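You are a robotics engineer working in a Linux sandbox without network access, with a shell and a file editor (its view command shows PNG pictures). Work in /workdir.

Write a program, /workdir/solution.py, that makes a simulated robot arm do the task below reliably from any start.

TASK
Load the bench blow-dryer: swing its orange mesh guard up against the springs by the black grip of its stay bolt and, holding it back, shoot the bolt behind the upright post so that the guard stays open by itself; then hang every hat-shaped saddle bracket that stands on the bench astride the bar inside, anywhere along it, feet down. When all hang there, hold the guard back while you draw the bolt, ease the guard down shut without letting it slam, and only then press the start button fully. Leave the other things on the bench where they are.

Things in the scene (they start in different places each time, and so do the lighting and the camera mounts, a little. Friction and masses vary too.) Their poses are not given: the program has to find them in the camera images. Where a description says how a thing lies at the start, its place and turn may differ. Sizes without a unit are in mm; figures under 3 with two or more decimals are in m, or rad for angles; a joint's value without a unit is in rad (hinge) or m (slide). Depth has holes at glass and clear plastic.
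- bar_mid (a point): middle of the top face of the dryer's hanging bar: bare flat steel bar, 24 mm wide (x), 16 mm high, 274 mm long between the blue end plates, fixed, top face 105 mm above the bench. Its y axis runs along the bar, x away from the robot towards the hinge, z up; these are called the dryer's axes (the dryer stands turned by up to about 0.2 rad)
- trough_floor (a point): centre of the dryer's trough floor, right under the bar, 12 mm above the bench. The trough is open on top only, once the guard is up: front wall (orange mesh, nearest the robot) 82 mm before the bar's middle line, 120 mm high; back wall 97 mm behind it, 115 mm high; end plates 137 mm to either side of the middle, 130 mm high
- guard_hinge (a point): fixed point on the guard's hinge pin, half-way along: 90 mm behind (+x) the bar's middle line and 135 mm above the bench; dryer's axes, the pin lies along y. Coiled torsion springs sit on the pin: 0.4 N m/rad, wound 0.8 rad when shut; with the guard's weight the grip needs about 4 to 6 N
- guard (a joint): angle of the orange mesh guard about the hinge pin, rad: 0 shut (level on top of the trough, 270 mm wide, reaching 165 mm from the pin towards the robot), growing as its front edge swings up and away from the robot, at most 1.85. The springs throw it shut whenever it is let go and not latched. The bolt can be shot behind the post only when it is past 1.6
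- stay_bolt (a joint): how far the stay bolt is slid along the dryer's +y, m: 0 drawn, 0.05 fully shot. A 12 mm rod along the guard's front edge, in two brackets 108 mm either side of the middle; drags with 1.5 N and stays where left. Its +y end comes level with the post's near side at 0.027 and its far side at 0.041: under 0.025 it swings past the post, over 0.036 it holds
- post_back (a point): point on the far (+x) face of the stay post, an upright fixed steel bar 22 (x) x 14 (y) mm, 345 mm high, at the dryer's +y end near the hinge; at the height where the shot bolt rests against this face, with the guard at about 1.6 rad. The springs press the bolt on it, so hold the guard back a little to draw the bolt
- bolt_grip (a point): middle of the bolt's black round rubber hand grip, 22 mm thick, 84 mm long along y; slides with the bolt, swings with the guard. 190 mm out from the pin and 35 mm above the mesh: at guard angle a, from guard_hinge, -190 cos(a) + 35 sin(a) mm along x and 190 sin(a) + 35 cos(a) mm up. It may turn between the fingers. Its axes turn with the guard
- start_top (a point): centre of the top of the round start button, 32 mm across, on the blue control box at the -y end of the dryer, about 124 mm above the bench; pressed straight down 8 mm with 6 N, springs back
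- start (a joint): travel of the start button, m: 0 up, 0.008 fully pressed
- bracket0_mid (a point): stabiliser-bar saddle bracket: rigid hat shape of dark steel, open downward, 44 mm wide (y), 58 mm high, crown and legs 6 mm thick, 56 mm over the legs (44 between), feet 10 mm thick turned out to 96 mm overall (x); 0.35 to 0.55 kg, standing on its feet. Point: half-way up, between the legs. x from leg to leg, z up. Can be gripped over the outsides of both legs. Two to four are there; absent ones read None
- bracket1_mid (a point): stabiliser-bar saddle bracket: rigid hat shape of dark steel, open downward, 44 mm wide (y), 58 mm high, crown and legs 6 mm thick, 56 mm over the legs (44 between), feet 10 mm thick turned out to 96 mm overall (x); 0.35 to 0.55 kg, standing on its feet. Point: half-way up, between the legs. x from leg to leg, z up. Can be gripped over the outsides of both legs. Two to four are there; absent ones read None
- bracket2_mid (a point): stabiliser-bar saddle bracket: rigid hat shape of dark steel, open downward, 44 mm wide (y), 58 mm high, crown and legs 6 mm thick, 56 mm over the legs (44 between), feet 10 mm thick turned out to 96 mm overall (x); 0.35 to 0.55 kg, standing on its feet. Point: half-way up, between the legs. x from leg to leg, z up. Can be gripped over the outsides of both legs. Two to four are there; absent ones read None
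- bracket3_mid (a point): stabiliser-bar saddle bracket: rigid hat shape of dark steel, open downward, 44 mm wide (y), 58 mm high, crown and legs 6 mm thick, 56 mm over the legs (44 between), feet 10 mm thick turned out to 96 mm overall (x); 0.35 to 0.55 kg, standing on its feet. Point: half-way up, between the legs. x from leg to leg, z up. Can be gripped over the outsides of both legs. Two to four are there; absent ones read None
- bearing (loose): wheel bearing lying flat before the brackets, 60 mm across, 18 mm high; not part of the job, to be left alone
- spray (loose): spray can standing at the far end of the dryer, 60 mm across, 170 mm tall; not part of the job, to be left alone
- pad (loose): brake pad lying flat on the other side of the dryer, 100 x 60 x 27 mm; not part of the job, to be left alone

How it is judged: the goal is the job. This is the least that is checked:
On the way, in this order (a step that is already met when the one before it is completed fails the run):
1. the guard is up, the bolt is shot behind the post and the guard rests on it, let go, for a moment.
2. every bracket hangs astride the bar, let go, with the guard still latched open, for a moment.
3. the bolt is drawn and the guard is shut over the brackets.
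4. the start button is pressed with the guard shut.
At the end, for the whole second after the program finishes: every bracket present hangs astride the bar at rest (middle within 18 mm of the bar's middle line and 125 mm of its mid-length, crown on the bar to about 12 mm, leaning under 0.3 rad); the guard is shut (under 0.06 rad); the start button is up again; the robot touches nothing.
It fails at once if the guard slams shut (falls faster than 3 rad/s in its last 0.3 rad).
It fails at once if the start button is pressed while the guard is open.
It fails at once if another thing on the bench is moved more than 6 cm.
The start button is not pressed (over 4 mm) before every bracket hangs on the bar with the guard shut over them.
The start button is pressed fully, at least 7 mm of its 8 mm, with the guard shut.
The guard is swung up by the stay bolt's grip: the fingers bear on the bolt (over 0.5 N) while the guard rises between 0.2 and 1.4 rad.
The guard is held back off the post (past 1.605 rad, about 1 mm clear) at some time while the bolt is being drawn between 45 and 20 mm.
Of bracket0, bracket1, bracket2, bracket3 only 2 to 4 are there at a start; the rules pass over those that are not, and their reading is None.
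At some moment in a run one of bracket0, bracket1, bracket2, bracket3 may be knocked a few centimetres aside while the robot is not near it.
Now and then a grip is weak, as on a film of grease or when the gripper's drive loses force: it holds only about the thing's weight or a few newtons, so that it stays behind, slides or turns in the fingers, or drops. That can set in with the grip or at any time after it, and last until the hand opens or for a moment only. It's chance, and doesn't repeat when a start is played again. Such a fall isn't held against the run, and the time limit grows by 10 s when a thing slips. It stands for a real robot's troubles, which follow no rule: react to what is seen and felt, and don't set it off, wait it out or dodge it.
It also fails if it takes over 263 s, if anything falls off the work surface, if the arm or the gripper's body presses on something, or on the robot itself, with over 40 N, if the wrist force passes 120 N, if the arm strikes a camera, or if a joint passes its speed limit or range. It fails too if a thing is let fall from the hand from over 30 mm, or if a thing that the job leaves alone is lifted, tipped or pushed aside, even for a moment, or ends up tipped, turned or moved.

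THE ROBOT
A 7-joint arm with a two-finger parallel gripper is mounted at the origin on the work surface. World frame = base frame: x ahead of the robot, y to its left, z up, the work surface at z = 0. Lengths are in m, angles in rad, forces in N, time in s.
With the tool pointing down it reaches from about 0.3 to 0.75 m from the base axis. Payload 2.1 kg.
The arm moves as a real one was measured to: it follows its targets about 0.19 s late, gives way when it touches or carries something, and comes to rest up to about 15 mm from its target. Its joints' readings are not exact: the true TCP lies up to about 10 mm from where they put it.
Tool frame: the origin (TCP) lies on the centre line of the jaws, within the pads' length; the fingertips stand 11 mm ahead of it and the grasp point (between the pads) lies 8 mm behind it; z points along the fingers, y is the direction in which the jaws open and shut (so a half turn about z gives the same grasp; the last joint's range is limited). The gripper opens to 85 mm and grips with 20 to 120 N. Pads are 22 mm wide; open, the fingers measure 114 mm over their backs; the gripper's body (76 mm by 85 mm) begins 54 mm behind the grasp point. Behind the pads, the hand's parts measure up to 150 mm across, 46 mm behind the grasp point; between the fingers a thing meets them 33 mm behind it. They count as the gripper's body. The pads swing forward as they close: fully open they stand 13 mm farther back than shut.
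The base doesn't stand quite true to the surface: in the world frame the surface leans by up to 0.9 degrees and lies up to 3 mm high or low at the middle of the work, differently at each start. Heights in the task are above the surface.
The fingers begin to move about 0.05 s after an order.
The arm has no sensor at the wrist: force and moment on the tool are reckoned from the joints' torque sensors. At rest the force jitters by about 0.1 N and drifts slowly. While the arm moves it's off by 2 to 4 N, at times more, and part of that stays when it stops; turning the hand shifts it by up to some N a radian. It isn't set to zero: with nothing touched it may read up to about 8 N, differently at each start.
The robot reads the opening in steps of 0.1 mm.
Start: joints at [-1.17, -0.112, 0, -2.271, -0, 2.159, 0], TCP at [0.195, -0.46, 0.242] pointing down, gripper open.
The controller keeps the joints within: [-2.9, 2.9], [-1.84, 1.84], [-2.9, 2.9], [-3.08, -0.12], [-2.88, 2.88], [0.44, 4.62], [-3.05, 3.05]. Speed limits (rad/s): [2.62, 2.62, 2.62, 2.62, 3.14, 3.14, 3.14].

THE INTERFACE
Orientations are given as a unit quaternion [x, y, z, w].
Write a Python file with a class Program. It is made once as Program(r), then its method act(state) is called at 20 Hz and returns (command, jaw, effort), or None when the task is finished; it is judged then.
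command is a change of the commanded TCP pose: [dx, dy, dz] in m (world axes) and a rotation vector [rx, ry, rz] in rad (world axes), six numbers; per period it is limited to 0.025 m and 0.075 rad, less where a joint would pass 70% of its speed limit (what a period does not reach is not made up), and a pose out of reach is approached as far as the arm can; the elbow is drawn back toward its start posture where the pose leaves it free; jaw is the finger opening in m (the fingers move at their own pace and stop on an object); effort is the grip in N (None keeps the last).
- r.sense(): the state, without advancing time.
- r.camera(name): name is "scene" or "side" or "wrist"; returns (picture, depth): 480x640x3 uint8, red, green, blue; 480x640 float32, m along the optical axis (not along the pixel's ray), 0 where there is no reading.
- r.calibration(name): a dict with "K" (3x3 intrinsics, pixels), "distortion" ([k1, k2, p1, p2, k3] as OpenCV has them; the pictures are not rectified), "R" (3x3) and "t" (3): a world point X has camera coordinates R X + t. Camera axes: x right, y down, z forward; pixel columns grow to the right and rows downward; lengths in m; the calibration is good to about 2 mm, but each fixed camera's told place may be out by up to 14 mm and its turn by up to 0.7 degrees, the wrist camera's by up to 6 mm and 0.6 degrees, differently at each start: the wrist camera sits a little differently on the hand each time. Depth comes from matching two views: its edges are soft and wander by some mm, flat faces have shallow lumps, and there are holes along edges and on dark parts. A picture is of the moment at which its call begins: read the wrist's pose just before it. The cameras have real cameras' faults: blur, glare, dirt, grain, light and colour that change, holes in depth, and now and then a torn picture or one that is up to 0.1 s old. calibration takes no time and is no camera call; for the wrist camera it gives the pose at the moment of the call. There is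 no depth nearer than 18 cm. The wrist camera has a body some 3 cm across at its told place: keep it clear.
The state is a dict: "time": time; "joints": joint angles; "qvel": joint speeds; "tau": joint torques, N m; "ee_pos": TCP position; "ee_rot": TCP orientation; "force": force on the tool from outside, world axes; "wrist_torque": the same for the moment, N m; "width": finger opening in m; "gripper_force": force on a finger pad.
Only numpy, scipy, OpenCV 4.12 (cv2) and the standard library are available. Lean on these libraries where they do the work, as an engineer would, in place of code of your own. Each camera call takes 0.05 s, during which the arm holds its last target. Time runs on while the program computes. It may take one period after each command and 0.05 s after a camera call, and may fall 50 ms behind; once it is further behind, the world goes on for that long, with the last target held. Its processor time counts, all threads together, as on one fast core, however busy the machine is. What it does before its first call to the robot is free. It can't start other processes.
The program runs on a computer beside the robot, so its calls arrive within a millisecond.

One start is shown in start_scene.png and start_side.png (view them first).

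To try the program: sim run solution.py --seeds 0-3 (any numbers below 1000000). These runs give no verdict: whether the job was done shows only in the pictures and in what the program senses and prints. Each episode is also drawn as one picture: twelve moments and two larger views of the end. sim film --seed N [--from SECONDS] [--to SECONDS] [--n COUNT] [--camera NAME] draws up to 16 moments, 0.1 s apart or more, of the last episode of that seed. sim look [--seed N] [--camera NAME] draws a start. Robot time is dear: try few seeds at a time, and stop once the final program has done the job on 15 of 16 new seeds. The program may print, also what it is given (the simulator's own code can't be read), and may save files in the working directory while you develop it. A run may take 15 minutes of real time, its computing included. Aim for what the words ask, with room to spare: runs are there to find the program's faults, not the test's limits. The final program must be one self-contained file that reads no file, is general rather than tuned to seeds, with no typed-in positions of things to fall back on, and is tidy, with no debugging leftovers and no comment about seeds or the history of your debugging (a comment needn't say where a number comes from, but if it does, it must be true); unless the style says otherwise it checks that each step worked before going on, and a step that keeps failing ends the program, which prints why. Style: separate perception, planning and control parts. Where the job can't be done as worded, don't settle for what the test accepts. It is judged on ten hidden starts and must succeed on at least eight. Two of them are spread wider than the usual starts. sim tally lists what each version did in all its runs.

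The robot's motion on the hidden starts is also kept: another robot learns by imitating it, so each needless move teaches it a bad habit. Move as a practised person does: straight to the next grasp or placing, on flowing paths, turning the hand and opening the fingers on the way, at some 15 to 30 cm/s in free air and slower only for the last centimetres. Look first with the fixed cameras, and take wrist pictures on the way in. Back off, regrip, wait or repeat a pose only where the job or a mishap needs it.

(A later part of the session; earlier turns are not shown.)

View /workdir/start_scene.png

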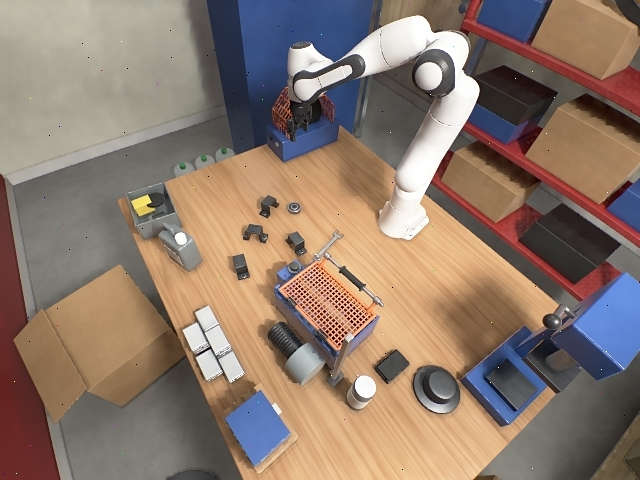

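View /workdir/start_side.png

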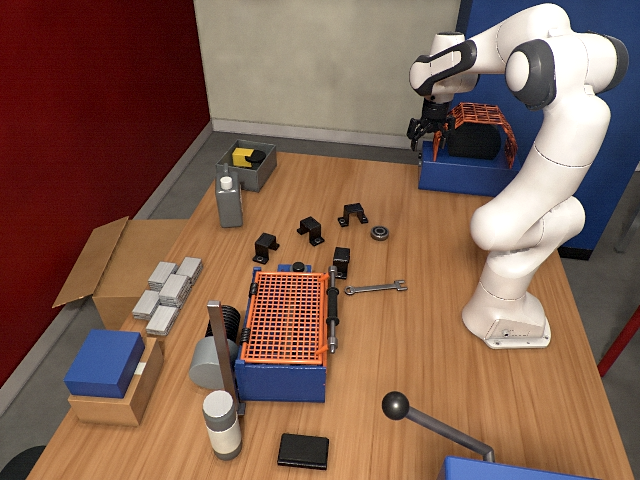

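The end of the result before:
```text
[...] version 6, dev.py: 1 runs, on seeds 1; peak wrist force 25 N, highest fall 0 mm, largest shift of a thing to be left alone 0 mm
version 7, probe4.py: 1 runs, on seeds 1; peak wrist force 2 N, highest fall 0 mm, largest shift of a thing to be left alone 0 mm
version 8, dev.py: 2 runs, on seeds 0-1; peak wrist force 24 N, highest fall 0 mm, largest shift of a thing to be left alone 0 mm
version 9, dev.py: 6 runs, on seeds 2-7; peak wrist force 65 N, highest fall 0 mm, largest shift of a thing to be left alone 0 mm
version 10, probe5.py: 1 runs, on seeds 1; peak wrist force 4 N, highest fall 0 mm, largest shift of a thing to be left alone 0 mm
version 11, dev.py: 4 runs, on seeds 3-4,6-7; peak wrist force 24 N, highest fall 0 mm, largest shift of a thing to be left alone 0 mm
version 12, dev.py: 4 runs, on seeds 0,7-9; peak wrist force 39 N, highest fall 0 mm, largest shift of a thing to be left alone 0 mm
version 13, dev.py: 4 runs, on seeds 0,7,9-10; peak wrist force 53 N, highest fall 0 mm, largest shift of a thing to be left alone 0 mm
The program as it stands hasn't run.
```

```bash
cd /workdir && sed -n 183,300p s2_perc.py
```

```bash
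cd /workdir && time sim run dev.py --seeds 0,11,12,13
```

```text
    yaws, spectra, area = face_bank(size)
    score = fft.irfft2(spectra * fft.rfft2(votes, FFT_SHAPE), FFT_SHAPE)[:, :len(votes), :len(votes)]
    weight = np.exp((score - score.max()) / (0.012 * area))
    weight /= weight.sum()
    offsets = (np.arange(2 * half + 1) - half) * CELL
    margins = weight.sum((0, 2)), weight.sum((0, 1))
    centre = np.array([m @ offsets for m in margins])
    spread = np.sqrt(sum(m @ (offsets - c) ** 2 for m, c in zip(margins, centre)))
    heading = weight.sum((1, 2)) @ np.exp(2j * yaws)
    around = np.hypot(offsets[:, None] - centre[0], offsets - centre[1]) < np.linalg.norm(size) / 2 + 0.008
    if score.max() < max(0.3 * area, 0.75 * (votes[around] > 0).sum()) or spread > 0.003 or abs(heading) < 0.98:
        return None
    return np.r_[guess[:2] + centre, view.bench + level], np.angle(heading) / 2


def dryer_from_afar(views):
    """Rough frame of the dryer from the fixed cameras: the orange rectangle at the guard's height."""
    cell, half, centre = 0.006, 90, np.array([0.52, 0.0])
    votes = 0
    for view in views:
        level = np.flatnonzero(np.abs(view.height - 0.130) < 0.022)
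        red, _, blue = view.colours(level).T
        orange = level[red - blue > 0.2 * red]
        grid = rasterise(view.crossings(orange, HINGE[2]), 1.0, centre, half, cell)
        votes = votes + cv2.morphologyEx(grid, cv2.MORPH_CLOSE, np.ones((5, 5), np.uint8)) / len(views)
    yaws = np.arange(-0.5, 0.51, 0.04)
    kernels = [face_kernel(GUARD_SIZE, yaw, cell) for yaw in yaws]
    score = np.stack([cv2.filter2D(votes - 0.35, -1, k) for k in kernels]) / kernels[0].sum()
    if score.max() < 0.2:
        return None
    k, i, j = (index.mean() for index in np.nonzero(score > score.max() - 0.01))
    yaw = np.interp(k, np.arange(len(yaws)), yaws)
    middle = np.r_[centre + (np.array([i, j]) - half) * cell, 0]
    return Frame.standing(middle - turn_z(yaw)[:, 0] * (HINGE[0] - GUARD_SIZE[0] / 2), yaw)


ROD_RADIUS = 0.006


def grip_radius(along):
    """Radius of the bolt about the middle of its flanged grip."""
    return np.interp(np.abs(along), [0.041, 0.042, 0.046, 0.047], [0.011, 0.016, 0.016, ROD_RADIUS])


def sleeve_radius(along):
    """Radius of the bolt with the sleeves it slides in, about the middle of the guard."""
    return np.interp(np.abs(along), [0.097, 0.099, 0.117, 0.119], [ROD_RADIUS, 0.011, 0.011, ROD_RADIUS])


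def dryer_from_bolt(view, rough):
    """From a wrist view of the stay bolt: the frame of the shut dryer and the bolt's slide, or None."""
    axis = grip_centre(0)
    frame = Frame.standing([*rough.origin[:2], view.bench], rough.yaw)
    pts = frame.local(view.points[np.abs(view.height - axis[2] - 0.006) < 0.012]) - axis
    pts = pts[(np.abs(pts[:, 0]) < 0.055) & (np.abs(pts[:, 1]) < 0.16)]
    if len(pts) < 250 or np.ptp(pts[:, 1]) < 0.12:
        return None
    x, y, z = pts[::max(1, len(pts) // 700)].T
    line = np.c_[np.ones(len(y)), y]
    fit = np.array([np.median(x), 0.0])
    for tolerance in (0.04, 0.02, 0.015):
        near = np.abs(x - line @ fit) < tolerance
        fit = np.linalg.lstsq(line[near], x[near], rcond=None)[0]
    shifts = np.arange(-0.05, 0.0601, 0.001)
    grips, sleeves = grip_radius(y - shifts[:, None]), sleeve_radius(y - shifts[:, None])
    slides = shifts[:, None] - shifts
    for scale in (0.003, 0.002, 0.0015, 0.0015):
        side = x - line @ fit
        radius = np.hypot(side, z)
        bare, with_grip, with_sleeves = (np.exp(-((radius - profile) / scale) ** 2).sum(-1)
                                         for profile in (ROD_RADIUS, grips, sleeves))
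        score = (with_grip[:, None] + with_sleeves) * ((slides > -0.002) & (slides < 0.025))
        i, j = np.unravel_index(score.argmax(), score.shape)
        misfit = radius - np.maximum(grips[i], sleeves[j])
        match = np.exp(-(misfit / scale) ** 2)
        fit = fit + np.linalg.lstsq(line * (side / radius * match)[:, None], misfit * match, rcond=None)[0]
    if match.mean() < 0.45 or with_grip[i] - bare < 40 or with_sleeves[j] - bare < 5:
        return None
    middle = frame.world(axis + [fit[0] + fit[1] * shifts[j], shifts[j], 0])
    found = Frame.standing(middle, frame.yaw - np.arctan(fit[1]))
    return Frame(found.world(-axis), found.axes), slides[i, j]


def guard_gap(view, dryer):
    """How far the front of the guard's mesh stands above its shut height."""
    pts = dryer.local(view.points)
    height = pts[over_box(pts, (-0.07, -0.03, -0.12, 0.12)) & (pts[:, 2] > 0.115), 2]
    return np.median(height) - HINGE[2] if len(height) > 100 else None


def find_button(view, dryer):
    """Centre of the button's top: the disc at its height on the control box."""
    pts = view.points[np.abs(view.height - BUTTON_TOP) < 0.004]
    local = dryer.local(pts)
    pts = pts[over_box(local, CONTROL_BOX, 0.02) & (local[:, 1] < TROUGH[2] - 0.012)]
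    groups = clusters(pts[:, :2], 0.003)
    if not groups:
        return None
    face = fit_face(view, np.median(pts[max(groups, key=len)], 0), (BUTTON_SIZE,))
    return None if face is None else face[0]


def bar_offset(view, dryer, taken):
    """How far the bar is seen from where the dryer's frame has it, in the dryer's axes."""
    pts = dryer.local(view.points)
    keep = (np.abs(pts[:, 0]) < 0.04) & (np.abs(pts[:, 1]) < 0.12) & (np.abs(pts[:, 2] - BAR_TOP) < 0.012)
    for along in taken:
        keep &= np.abs(pts[:, 1] - along) > 0.04
    pts = pts[keep]
    if len(pts) < 150:
        return None
    level = np.median(pts[:, 2])
    left, right = np.percentile(pts[np.abs(pts[:, 2] - level) < 0.003, 0], [3, 97])
    if abs(right - left - BAR_WIDTH) > 0.005:
        return None
    return np.array([(left + right) / 2, 0, level - BAR_TOP])
```

```text
seed 0: ran (51.71 s, 0.51 s of it while the program computed)
  peaks (forces smoothed over 0.04 s; joint_speed as a share of its limit): {'wrist_N': 23.8, 'joint_speed': 0.5}
  printed:
    log 28
      0.1 s  found the dryer and 2 brackets
      4.2 s  holding the bolt, slid by 1 mm
       slide True (np.float64(1.7087637111793388), np.float64(0.04623443443156651))
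      8.3 s  the guard rests on the post at 1.58 rad
       grasp [ 0.093 -0.232  0.034] [0.5  0.   0.71] -0.022999999999999937
       landed True [ 2.1  0.6 -2.9]
     15.6 s  bracket 1 hangs on the bar
       grasp [-0.125 -0.354  0.029] [0.   0.   0.63] -0.098
       landed True [ 4.1  1.6 -2.7]
     22.6 s  bracket 2 hangs on the bar
     25.2 s  a bracket is hemmed in: moving it into the open
       regrasp [ 0.194 -0.141  0.   ] [[0.69, 0.72, 0.0], [-0.72, 0.69, 0.0], [0.0, 0.0, 1.0]] [array([ 0.702, -0.155,  0.034,  0.785,  0.   , -0.804]), np.float64(0.056), array([ 0.56 , -0.297,  0.034,  0.785,  0.   , -1.047])]
       grasp [ 0.094 -0.305  0.028] [ 0.    0.   -1.05] 0.05200000000000013
       landed True [ 3.1  1.9 -2.9]
     39.4 s  bracket 3 hangs on the bar
       slide True (np.float64(1.678221816232139), np.float64(-0.00164957037457034))
     44.0 s  the bolt is drawn
     46.9 s  the guard is down at -0.01 rad
       gaps [np.float64(0.008746362454786327), np.float64(-7.967073818287984e-05)]
       button [-0.0133 -0.179   0.1202]
     49.6 s  pressed the start button by 10 mm
     50.4 s  done, with 3 brackets hung
seed 11: ran (51.58 s, 0.23 s of it while the program computed)
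  peaks (forces smoothed over 0.04 s; joint_speed as a share of its limit): {'wrist_N': 24.74, 'joint_speed': 0.36}
  printed:
    log 31
      0.1 s  found the dryer and 4 brackets
      4.8 s  holding the bolt, slid by 3 mm
       slide True (np.float64(1.7086032915918936), np.float64(0.049404982712660854))
      9.0 s  the guard rests on the post at 1.58 rad
       grasp [ 0.132 -0.219  0.035] [ 0.5   0.   -0.15] -0.042999999999999955
       landed True [ 4.9  4.  -1.6]
     15.7 s  bracket 1 hangs on the bar
       grasp [-0.014 -0.422  0.031] [ 0.    0.   -0.82] -0.098
       landed True [ 3.1  2.2 -1.9]
     22.5 s  bracket 2 hangs on the bar
       grasp [ 0.158 -0.428  0.033] [0.   0.   0.02] 0.012000000000000094
       landed True [3.  3.4 0.1]
     29.9 s  bracket 3 hangs on the bar
       grasp [ 0.084 -0.67   0.033] [0.   0.   0.87] 0.09700000000000017
       landed True [ 2.9  3.4 -1. ]
     39.5 s  bracket 4 hangs on the bar
       slide True (np.float64(1.6824293903913587), np.float64(-0.001352835884952777))
     44.0 s  the bolt is drawn
     46.9 s  the guard is down at -0.01 rad
       gaps [np.float64(0.0089365392417462), np.float64(0.001625829252103611)]
       button [-0.0089 -0.1788  0.1256]
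     49.5 s  pressed the start button by 7 mm
     50.3 s  done, with 4 brackets hung
seed 12: ran (45.39 s, 0.14 s of it while the program computed)
  peaks (forces smoothed over 0.04 s; joint_speed as a share of its limit): {'wrist_N': 25.6, 'joint_speed': 0.35}
  printed:
    log 30
      0.1 s  found the dryer and 0 brackets
      4.8 s  holding the bolt, slid by 11 mm
       slide True (np.float64(1.7109939649746124), np.float64(0.04987857412631201))
      9.0 s  the guard rests on the post at 1.57 rad
       grasp [ 0.125 -0.387  0.027] [ 0.    0.   -1.21] -0.098
       landed True [ 2.1  2.3 -3.3]
     16.6 s  bracket 1 hangs on the bar
       grasp [-0.005 -0.48   0.029] [ 0.    0.   -1.01] -0.022999999999999937
       landed True [ 2.1  2.5 -1.3]
     24.6 s  bracket 2 hangs on the bar
       grasp [ 0.17  -0.546  0.032] [0.   0.   0.07] 0.05200000000000013
       landed True [ 2.1  3.2 -2.7]
     33.1 s  bracket 3 hangs on the bar
       slide True (np.float64(1.6737816248509312), np.float64(-0.0016672670302286096))
     37.7 s  the bolt is drawn
     40.6 s  the guard is down at -0.01 rad
       gaps [np.float64(0.00022281762580719788)]
       button [-0.0076 -0.1764  0.1254]
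     43.3 s  pressed the start button by 7 mm
     44.1 s  done, with 3 brackets hung
seed 13: ran (42.46 s, 0.21 s of it while the program computed)
  peaks (forces smoothed over 0.04 s; joint_speed as a share of its limit): {'wrist_N': 20.5, 'joint_speed': 0.4}
  printed:
    log 29
      0.1 s  found the dryer and 3 brackets
      4.3 s  holding the bolt, slid by 10 mm
       slide True (np.float64(1.711315863991406), np.float64(0.04649697784684685))
      8.4 s  the guard rests on the post at 1.59 rad
       grasp [ 0.137 -0.235  0.034] [ 0.35  0.   -1.57] -0.022999999999999937
       landed True [ 3.1  0.4 -2.9]
     16.2 s  bracket 1 hangs on the bar
       grasp [ 0.082 -0.363  0.029] [0.   0.   0.27] -0.098
       landed True [ 3.5  1.6 -2.2]
     22.9 s  bracket 2 hangs on the bar
       grasp [-0.051 -0.484  0.029] [ 0.   0.  -0.2] 0.05200000000000013
       landed True [ 3.7  2.5 -2.8]
     30.4 s  bracket 3 hangs on the bar
       slide True (np.float64(1.6831592547037701), np.float64(-0.0013285199679004215))
     35.0 s  the bolt is drawn
     37.8 s  the guard is down at -0.01 rad
       gaps [np.float64(0.002765917430275683)]
       button [-0.0121 -0.1787  0.1241]
     40.4 s  pressed the start button by 7 mm
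     41.2 s  done, with 3 brackets hung
seed 0 drawn, picture: /workdir/pics/film_42_0.png
seed 11 drawn, picture: /workdir/pics/film_42_11.png
seed 12 drawn, picture: /workdir/pics/film_42_12.png
seed 13 drawn, picture: /workdir/pics/film_42_13.png
4 run

real	2m21.468s
user	0m0.031s
sys	0m0.010s
```

View /workdir/pics/film_42_12.png

```bash
cd /workdir && cat rl.py ld.py; ls data/r30 | head -20
```

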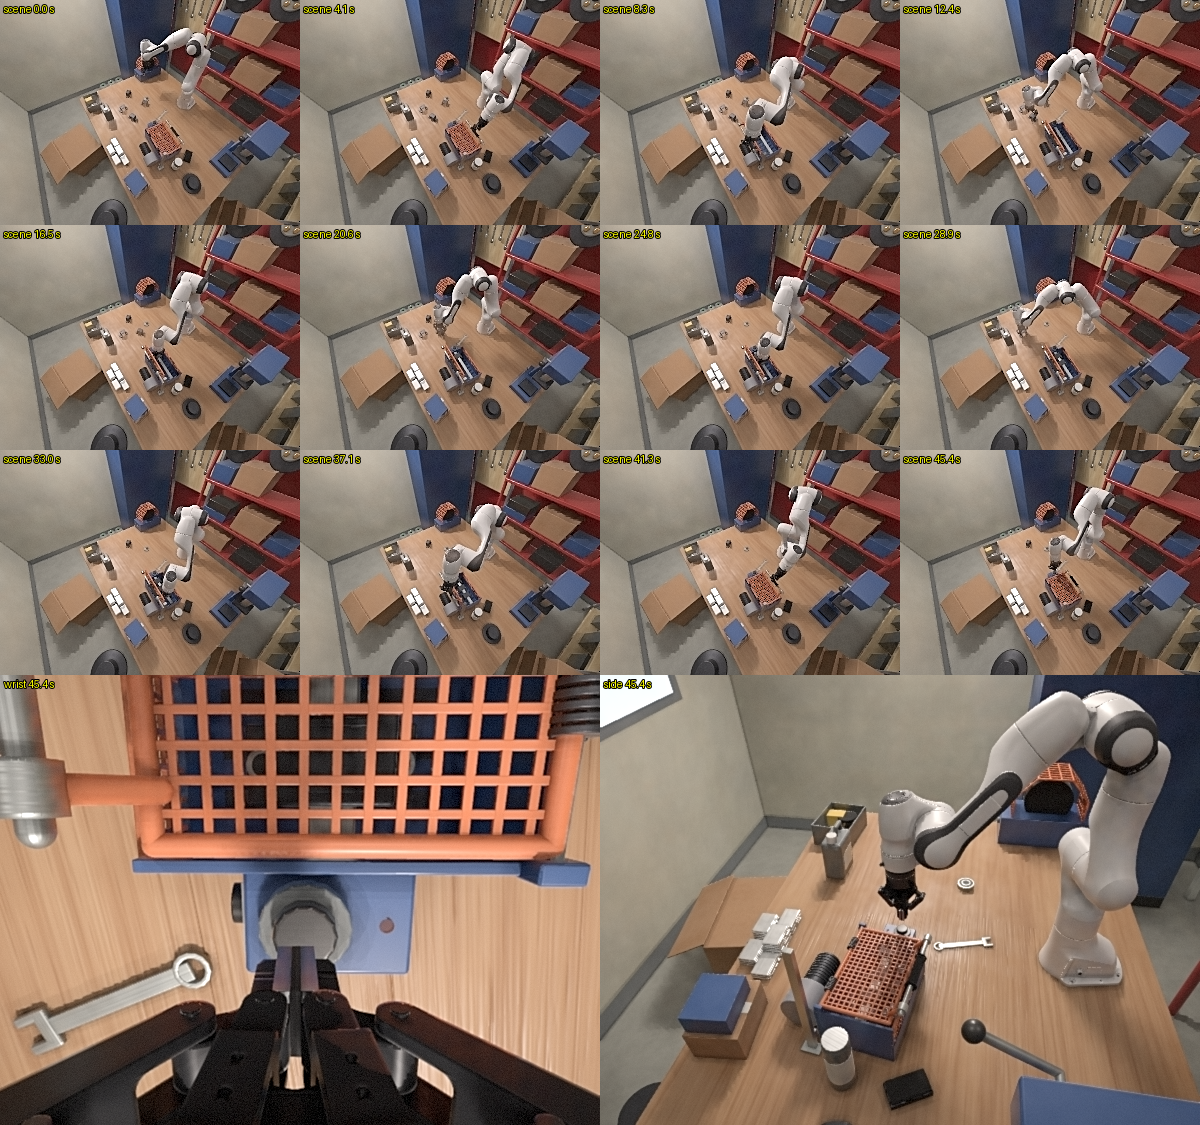

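```text
from t1 import *
import sys
from ld import ld
def load(i):
    d=ld(i);D=Frame(*d['dryer']);F=Fake();cams={};out=[];plane=np.zeros(3)
    for n,st,c,im,z in d['shots']:
        F.set(st,c,cv2.imdecode(im,1),np.float32(z)/1e4)
        if n not in cams: cams[n]=Camera(F,n,2 if n=='wrist' else 1);cams[n].shift=d['shift']*(n=='wrist')
        v=cams[n].take();v.st=st;v.t=st['time'];v.n=n
        p=v.find_bench(plane*(n=='wrist'),D);p=plane if p is None else p
        if n=='wrist':plane=p
        v.level(p,st['ee_pos'] if n=='wrist' else np.array([.5,0,0]))
        out.append(v)
    return d,D,out
def sheet(V,fn='pics/b.png',cols=3):
    ims=[]
    for v in V:
        h=np.full(v.valid.shape,-1.);h[v.valid]=v.height;hh=cv2.applyColorMap(np.uint8(np.clip((h+.01)/.2*255,0,255)),cv2.COLORMAP_TURBO);hh[h==-1]=0
        im=np.hstack([cv2.resize(v.picture[...,::-1],(320,240),interpolation=cv2.INTER_AREA),cv2.resize(hh,(320,240))]);cv2.putText(im,'%.2f'%v.t,(5,20),0,.6,(0,255,0),2);ims.append(im)
    while len(ims)%cols: ims.append(ims[0]*0)
    cv2.imwrite(fn,np.vstack([np.hstack(ims[i:i+cols]) for i in range(0,len(ims),cols)]))
if __name__=='__main__':
    d,D,V=load(sys.argv[1]);V=[v for v in V if v.n=='wrist' and float(sys.argv[2])<=v.t<=float(sys.argv[3])]
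    f=lambda x:None if x is None else np.r_[D.local(x.origin)*1e3,x.yaw*100].round(0)
    for v in V:
        b=find_button(v,D);o=bar_offset(v,D,[])
        print('%.2f'%v.t,(D.local(v.st['ee_pos'])*1e3).round(0),'bolt',(lambda r:r and (f(r[0]),round(r[1]*1e3)))(dryer_from_bolt(v,D)),'btn',None if b is None else (D.local(b)*1e3).round(0),'bar',None if o is None else (o*1e3).round(1),[f(x) for x in find_brackets(v,D)],np.round(hung_brackets(v,D),3))
    sheet(V[::max(1,-(-len(V)//15))])
import pickle,glob
def ld(i,shots=True):
    L=[];f=open(f'data/r{i}/log','rb')
    try:
        while 1: L.append(pickle.load(f))
    except EOFError: pass
    return dict(log=L,dryer=L[-1][6],shift=L[-1][7],shots=[pickle.load(open(x,'rb')) for x in sorted(glob.glob(f'data/r{i}/*.pkl'))] if shots else [])
0000.pkl
0001.pkl
0002.pkl
0003.pkl
0004.pkl
0005.pkl
0006.pkl
0007.pkl
0008.pkl
0009.pkl
0010.pkl
0011.pkl
0012.pkl
0013.pkl
0014.pkl
0015.pkl
0016.pkl
0017.pkl
0018.pkl
0019.pkl
```

```bash
cd /workdir && cat > q.py <<'E'
from rl import *
d,D,V=load(sys.argv[1])
F_=[v for v in V if v.n!='wrist']
ims=[]
for v in F_:
    sp=bracket_spots(v,D);print(v.n,v.t,np.round(sp,3))
    view=v;dryer=D
    chosen = np.flatnonzero((view.height > 0.025) & (view.height < 0.25) & in_reach(view.points))
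    chosen = chosen[(dryer.local(view.points[chosen])[:, 1] < -0.06) & ~on_dryer(dryer, view.points[chosen], 0.012)]
    xy, height, red = view.points[chosen, :2], view.height[chosen], view.colours(chosen)[:, 0]
    bench = np.median(view.colours(np.flatnonzero(np.abs(view.height) < 0.005)[::20])[:, 0])
    for group in clusters(xy, 0.006):
        peak = np.percentile(height[group], 95)
        top = group[height[group] > peak - 0.012]
        if len(group)>15:print('   ',len(group),np.median(xy[top],0).round(3),round(peak,3),np.ptp(xy[top],axis=0).max().round(3),np.median(red[top])/bench)
    ims.append(v.picture[...,::-1])
cv2.imwrite('pics/b.png',np.vstack([np.hstack(ims[:2]),np.hstack(ims[-2:])]))
E
python3 q.py 30
```

View /workdir/pics/b.png

```text
scene 0.1167 []
    507 [ 0.153 -0.709] 0.155 0.138 0.925
    120 [ 0.359 -0.25 ] 0.057 0.063 0.65
    25 [0.378 0.131] 0.169 0.031 0.91
    98 [ 0.437 -0.497] 0.058 0.049 0.8
    194 [ 0.571 -0.163] 0.062 0.057 0.9425
    122 [ 0.6   -0.324] 0.061 0.045 1.055
    297 [ 0.757 -0.293] 0.167 0.043 1.26
side 0.1667 []
    709 [ 0.167 -0.631] 0.15 0.143 0.63846153
    220 [ 0.366 -0.238] 0.058 0.068 1.0
    156 [ 0.453 -0.484] 0.057 0.057 1.0615385
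    247 [ 0.575 -0.149] 0.058 0.067 0.99230766
    132 [ 0.605 -0.313] 0.056 0.049 1.0307692
    771 [ 0.759 -0.281] 0.156 0.076 0.85384613
scene 33.1917 []
    542 [ 0.153 -0.714] 0.151 0.116 0.925
    112 [ 0.439 -0.493] 0.059 0.056 0.77
    302 [ 0.761 -0.293] 0.17 0.035 1.23
side 33.3417 []
    455 [ 0.163 -0.62 ] 0.133 0.084 0.57664233
    664 [ 0.76  -0.279] 0.157 0.062 0.7992701
```

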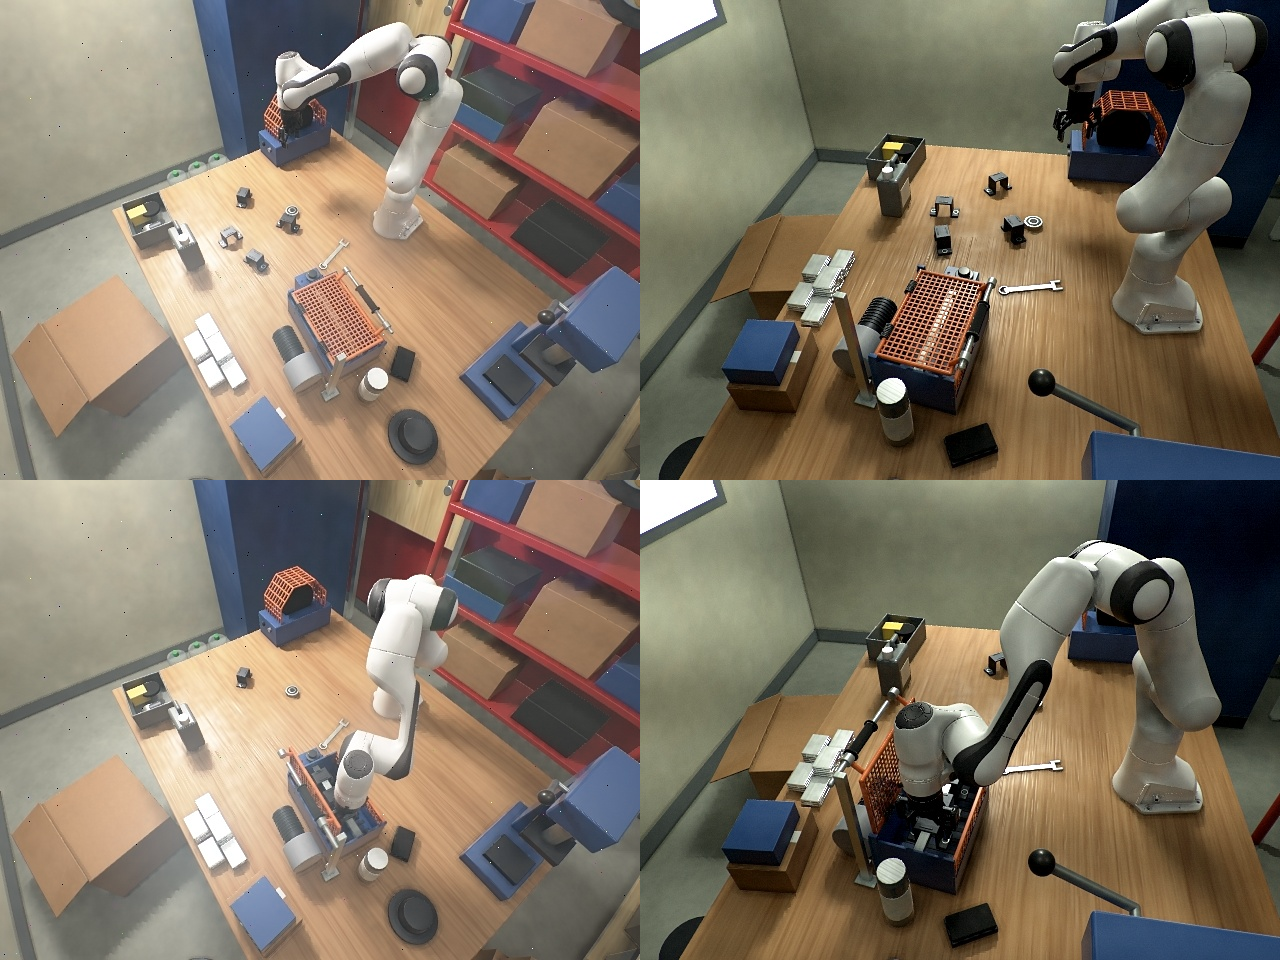

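```bash
cd /workdir && cat > probe6.py <<'E'
import pickle,os,cv2,numpy as np
class Program:
    def __init__(s,r): s.r=r
    def act(s,st):
        out=[]
        for n in ('scene','side','wrist'):
            st=s.r.sense();c=s.r.calibration(n);im,z=s.r.camera(n);out.append((n,st,c,cv2.imencode('.jpg',im,[1,97])[1],np.uint16(np.minimum(z,6)*1e4)))
        i=0
        while True:
            try: f=open(f'data/f/{i}.pkl','xb');break
            except FileExistsError: i+=1
        pickle.dump(out,f);f.close();print('file',i)
        return None
E
mkdir -p data/f; time sim run probe6.py --seeds 100-123 | grep -E "^seed.*ran|file" | paste - - | awk '{print $2,$NF}' | tr '\n' ' '; ls data
```

```text
100: 3 101: 0 102: 2 103: 1 104: 5 105: 6 106: 4 107: 7 108: 8 109: 9 110: 10 111: 11 112: 12 113: 13 114: 14 115: 15 116: 16 117: 17 118: 19 119: 18 120: 20 121: 21 122: 22 123: 23 f
i0.pkl
p0.pkl
p1.pkl
p2.pkl
p3.pkl
p4.pkl
p5.pkl
p6.pkl
p7.pkl
q0.pkl
q1.pkl
q2.pkl
q3.pkl
r0.pkl
r1.pkl
r10.pkl
r11.pkl
r12.pkl
r2.pkl
r20
r21
r22
r23
r24
r25
r26
r27
r28
r29
r3.pkl
r30
r31
r4.pkl
r5.pkl
r6.pkl
r7.pkl
r8.pkl
r9.pkl

real	0m55.712s
user	0m0.037s
sys	0m0.022s
```

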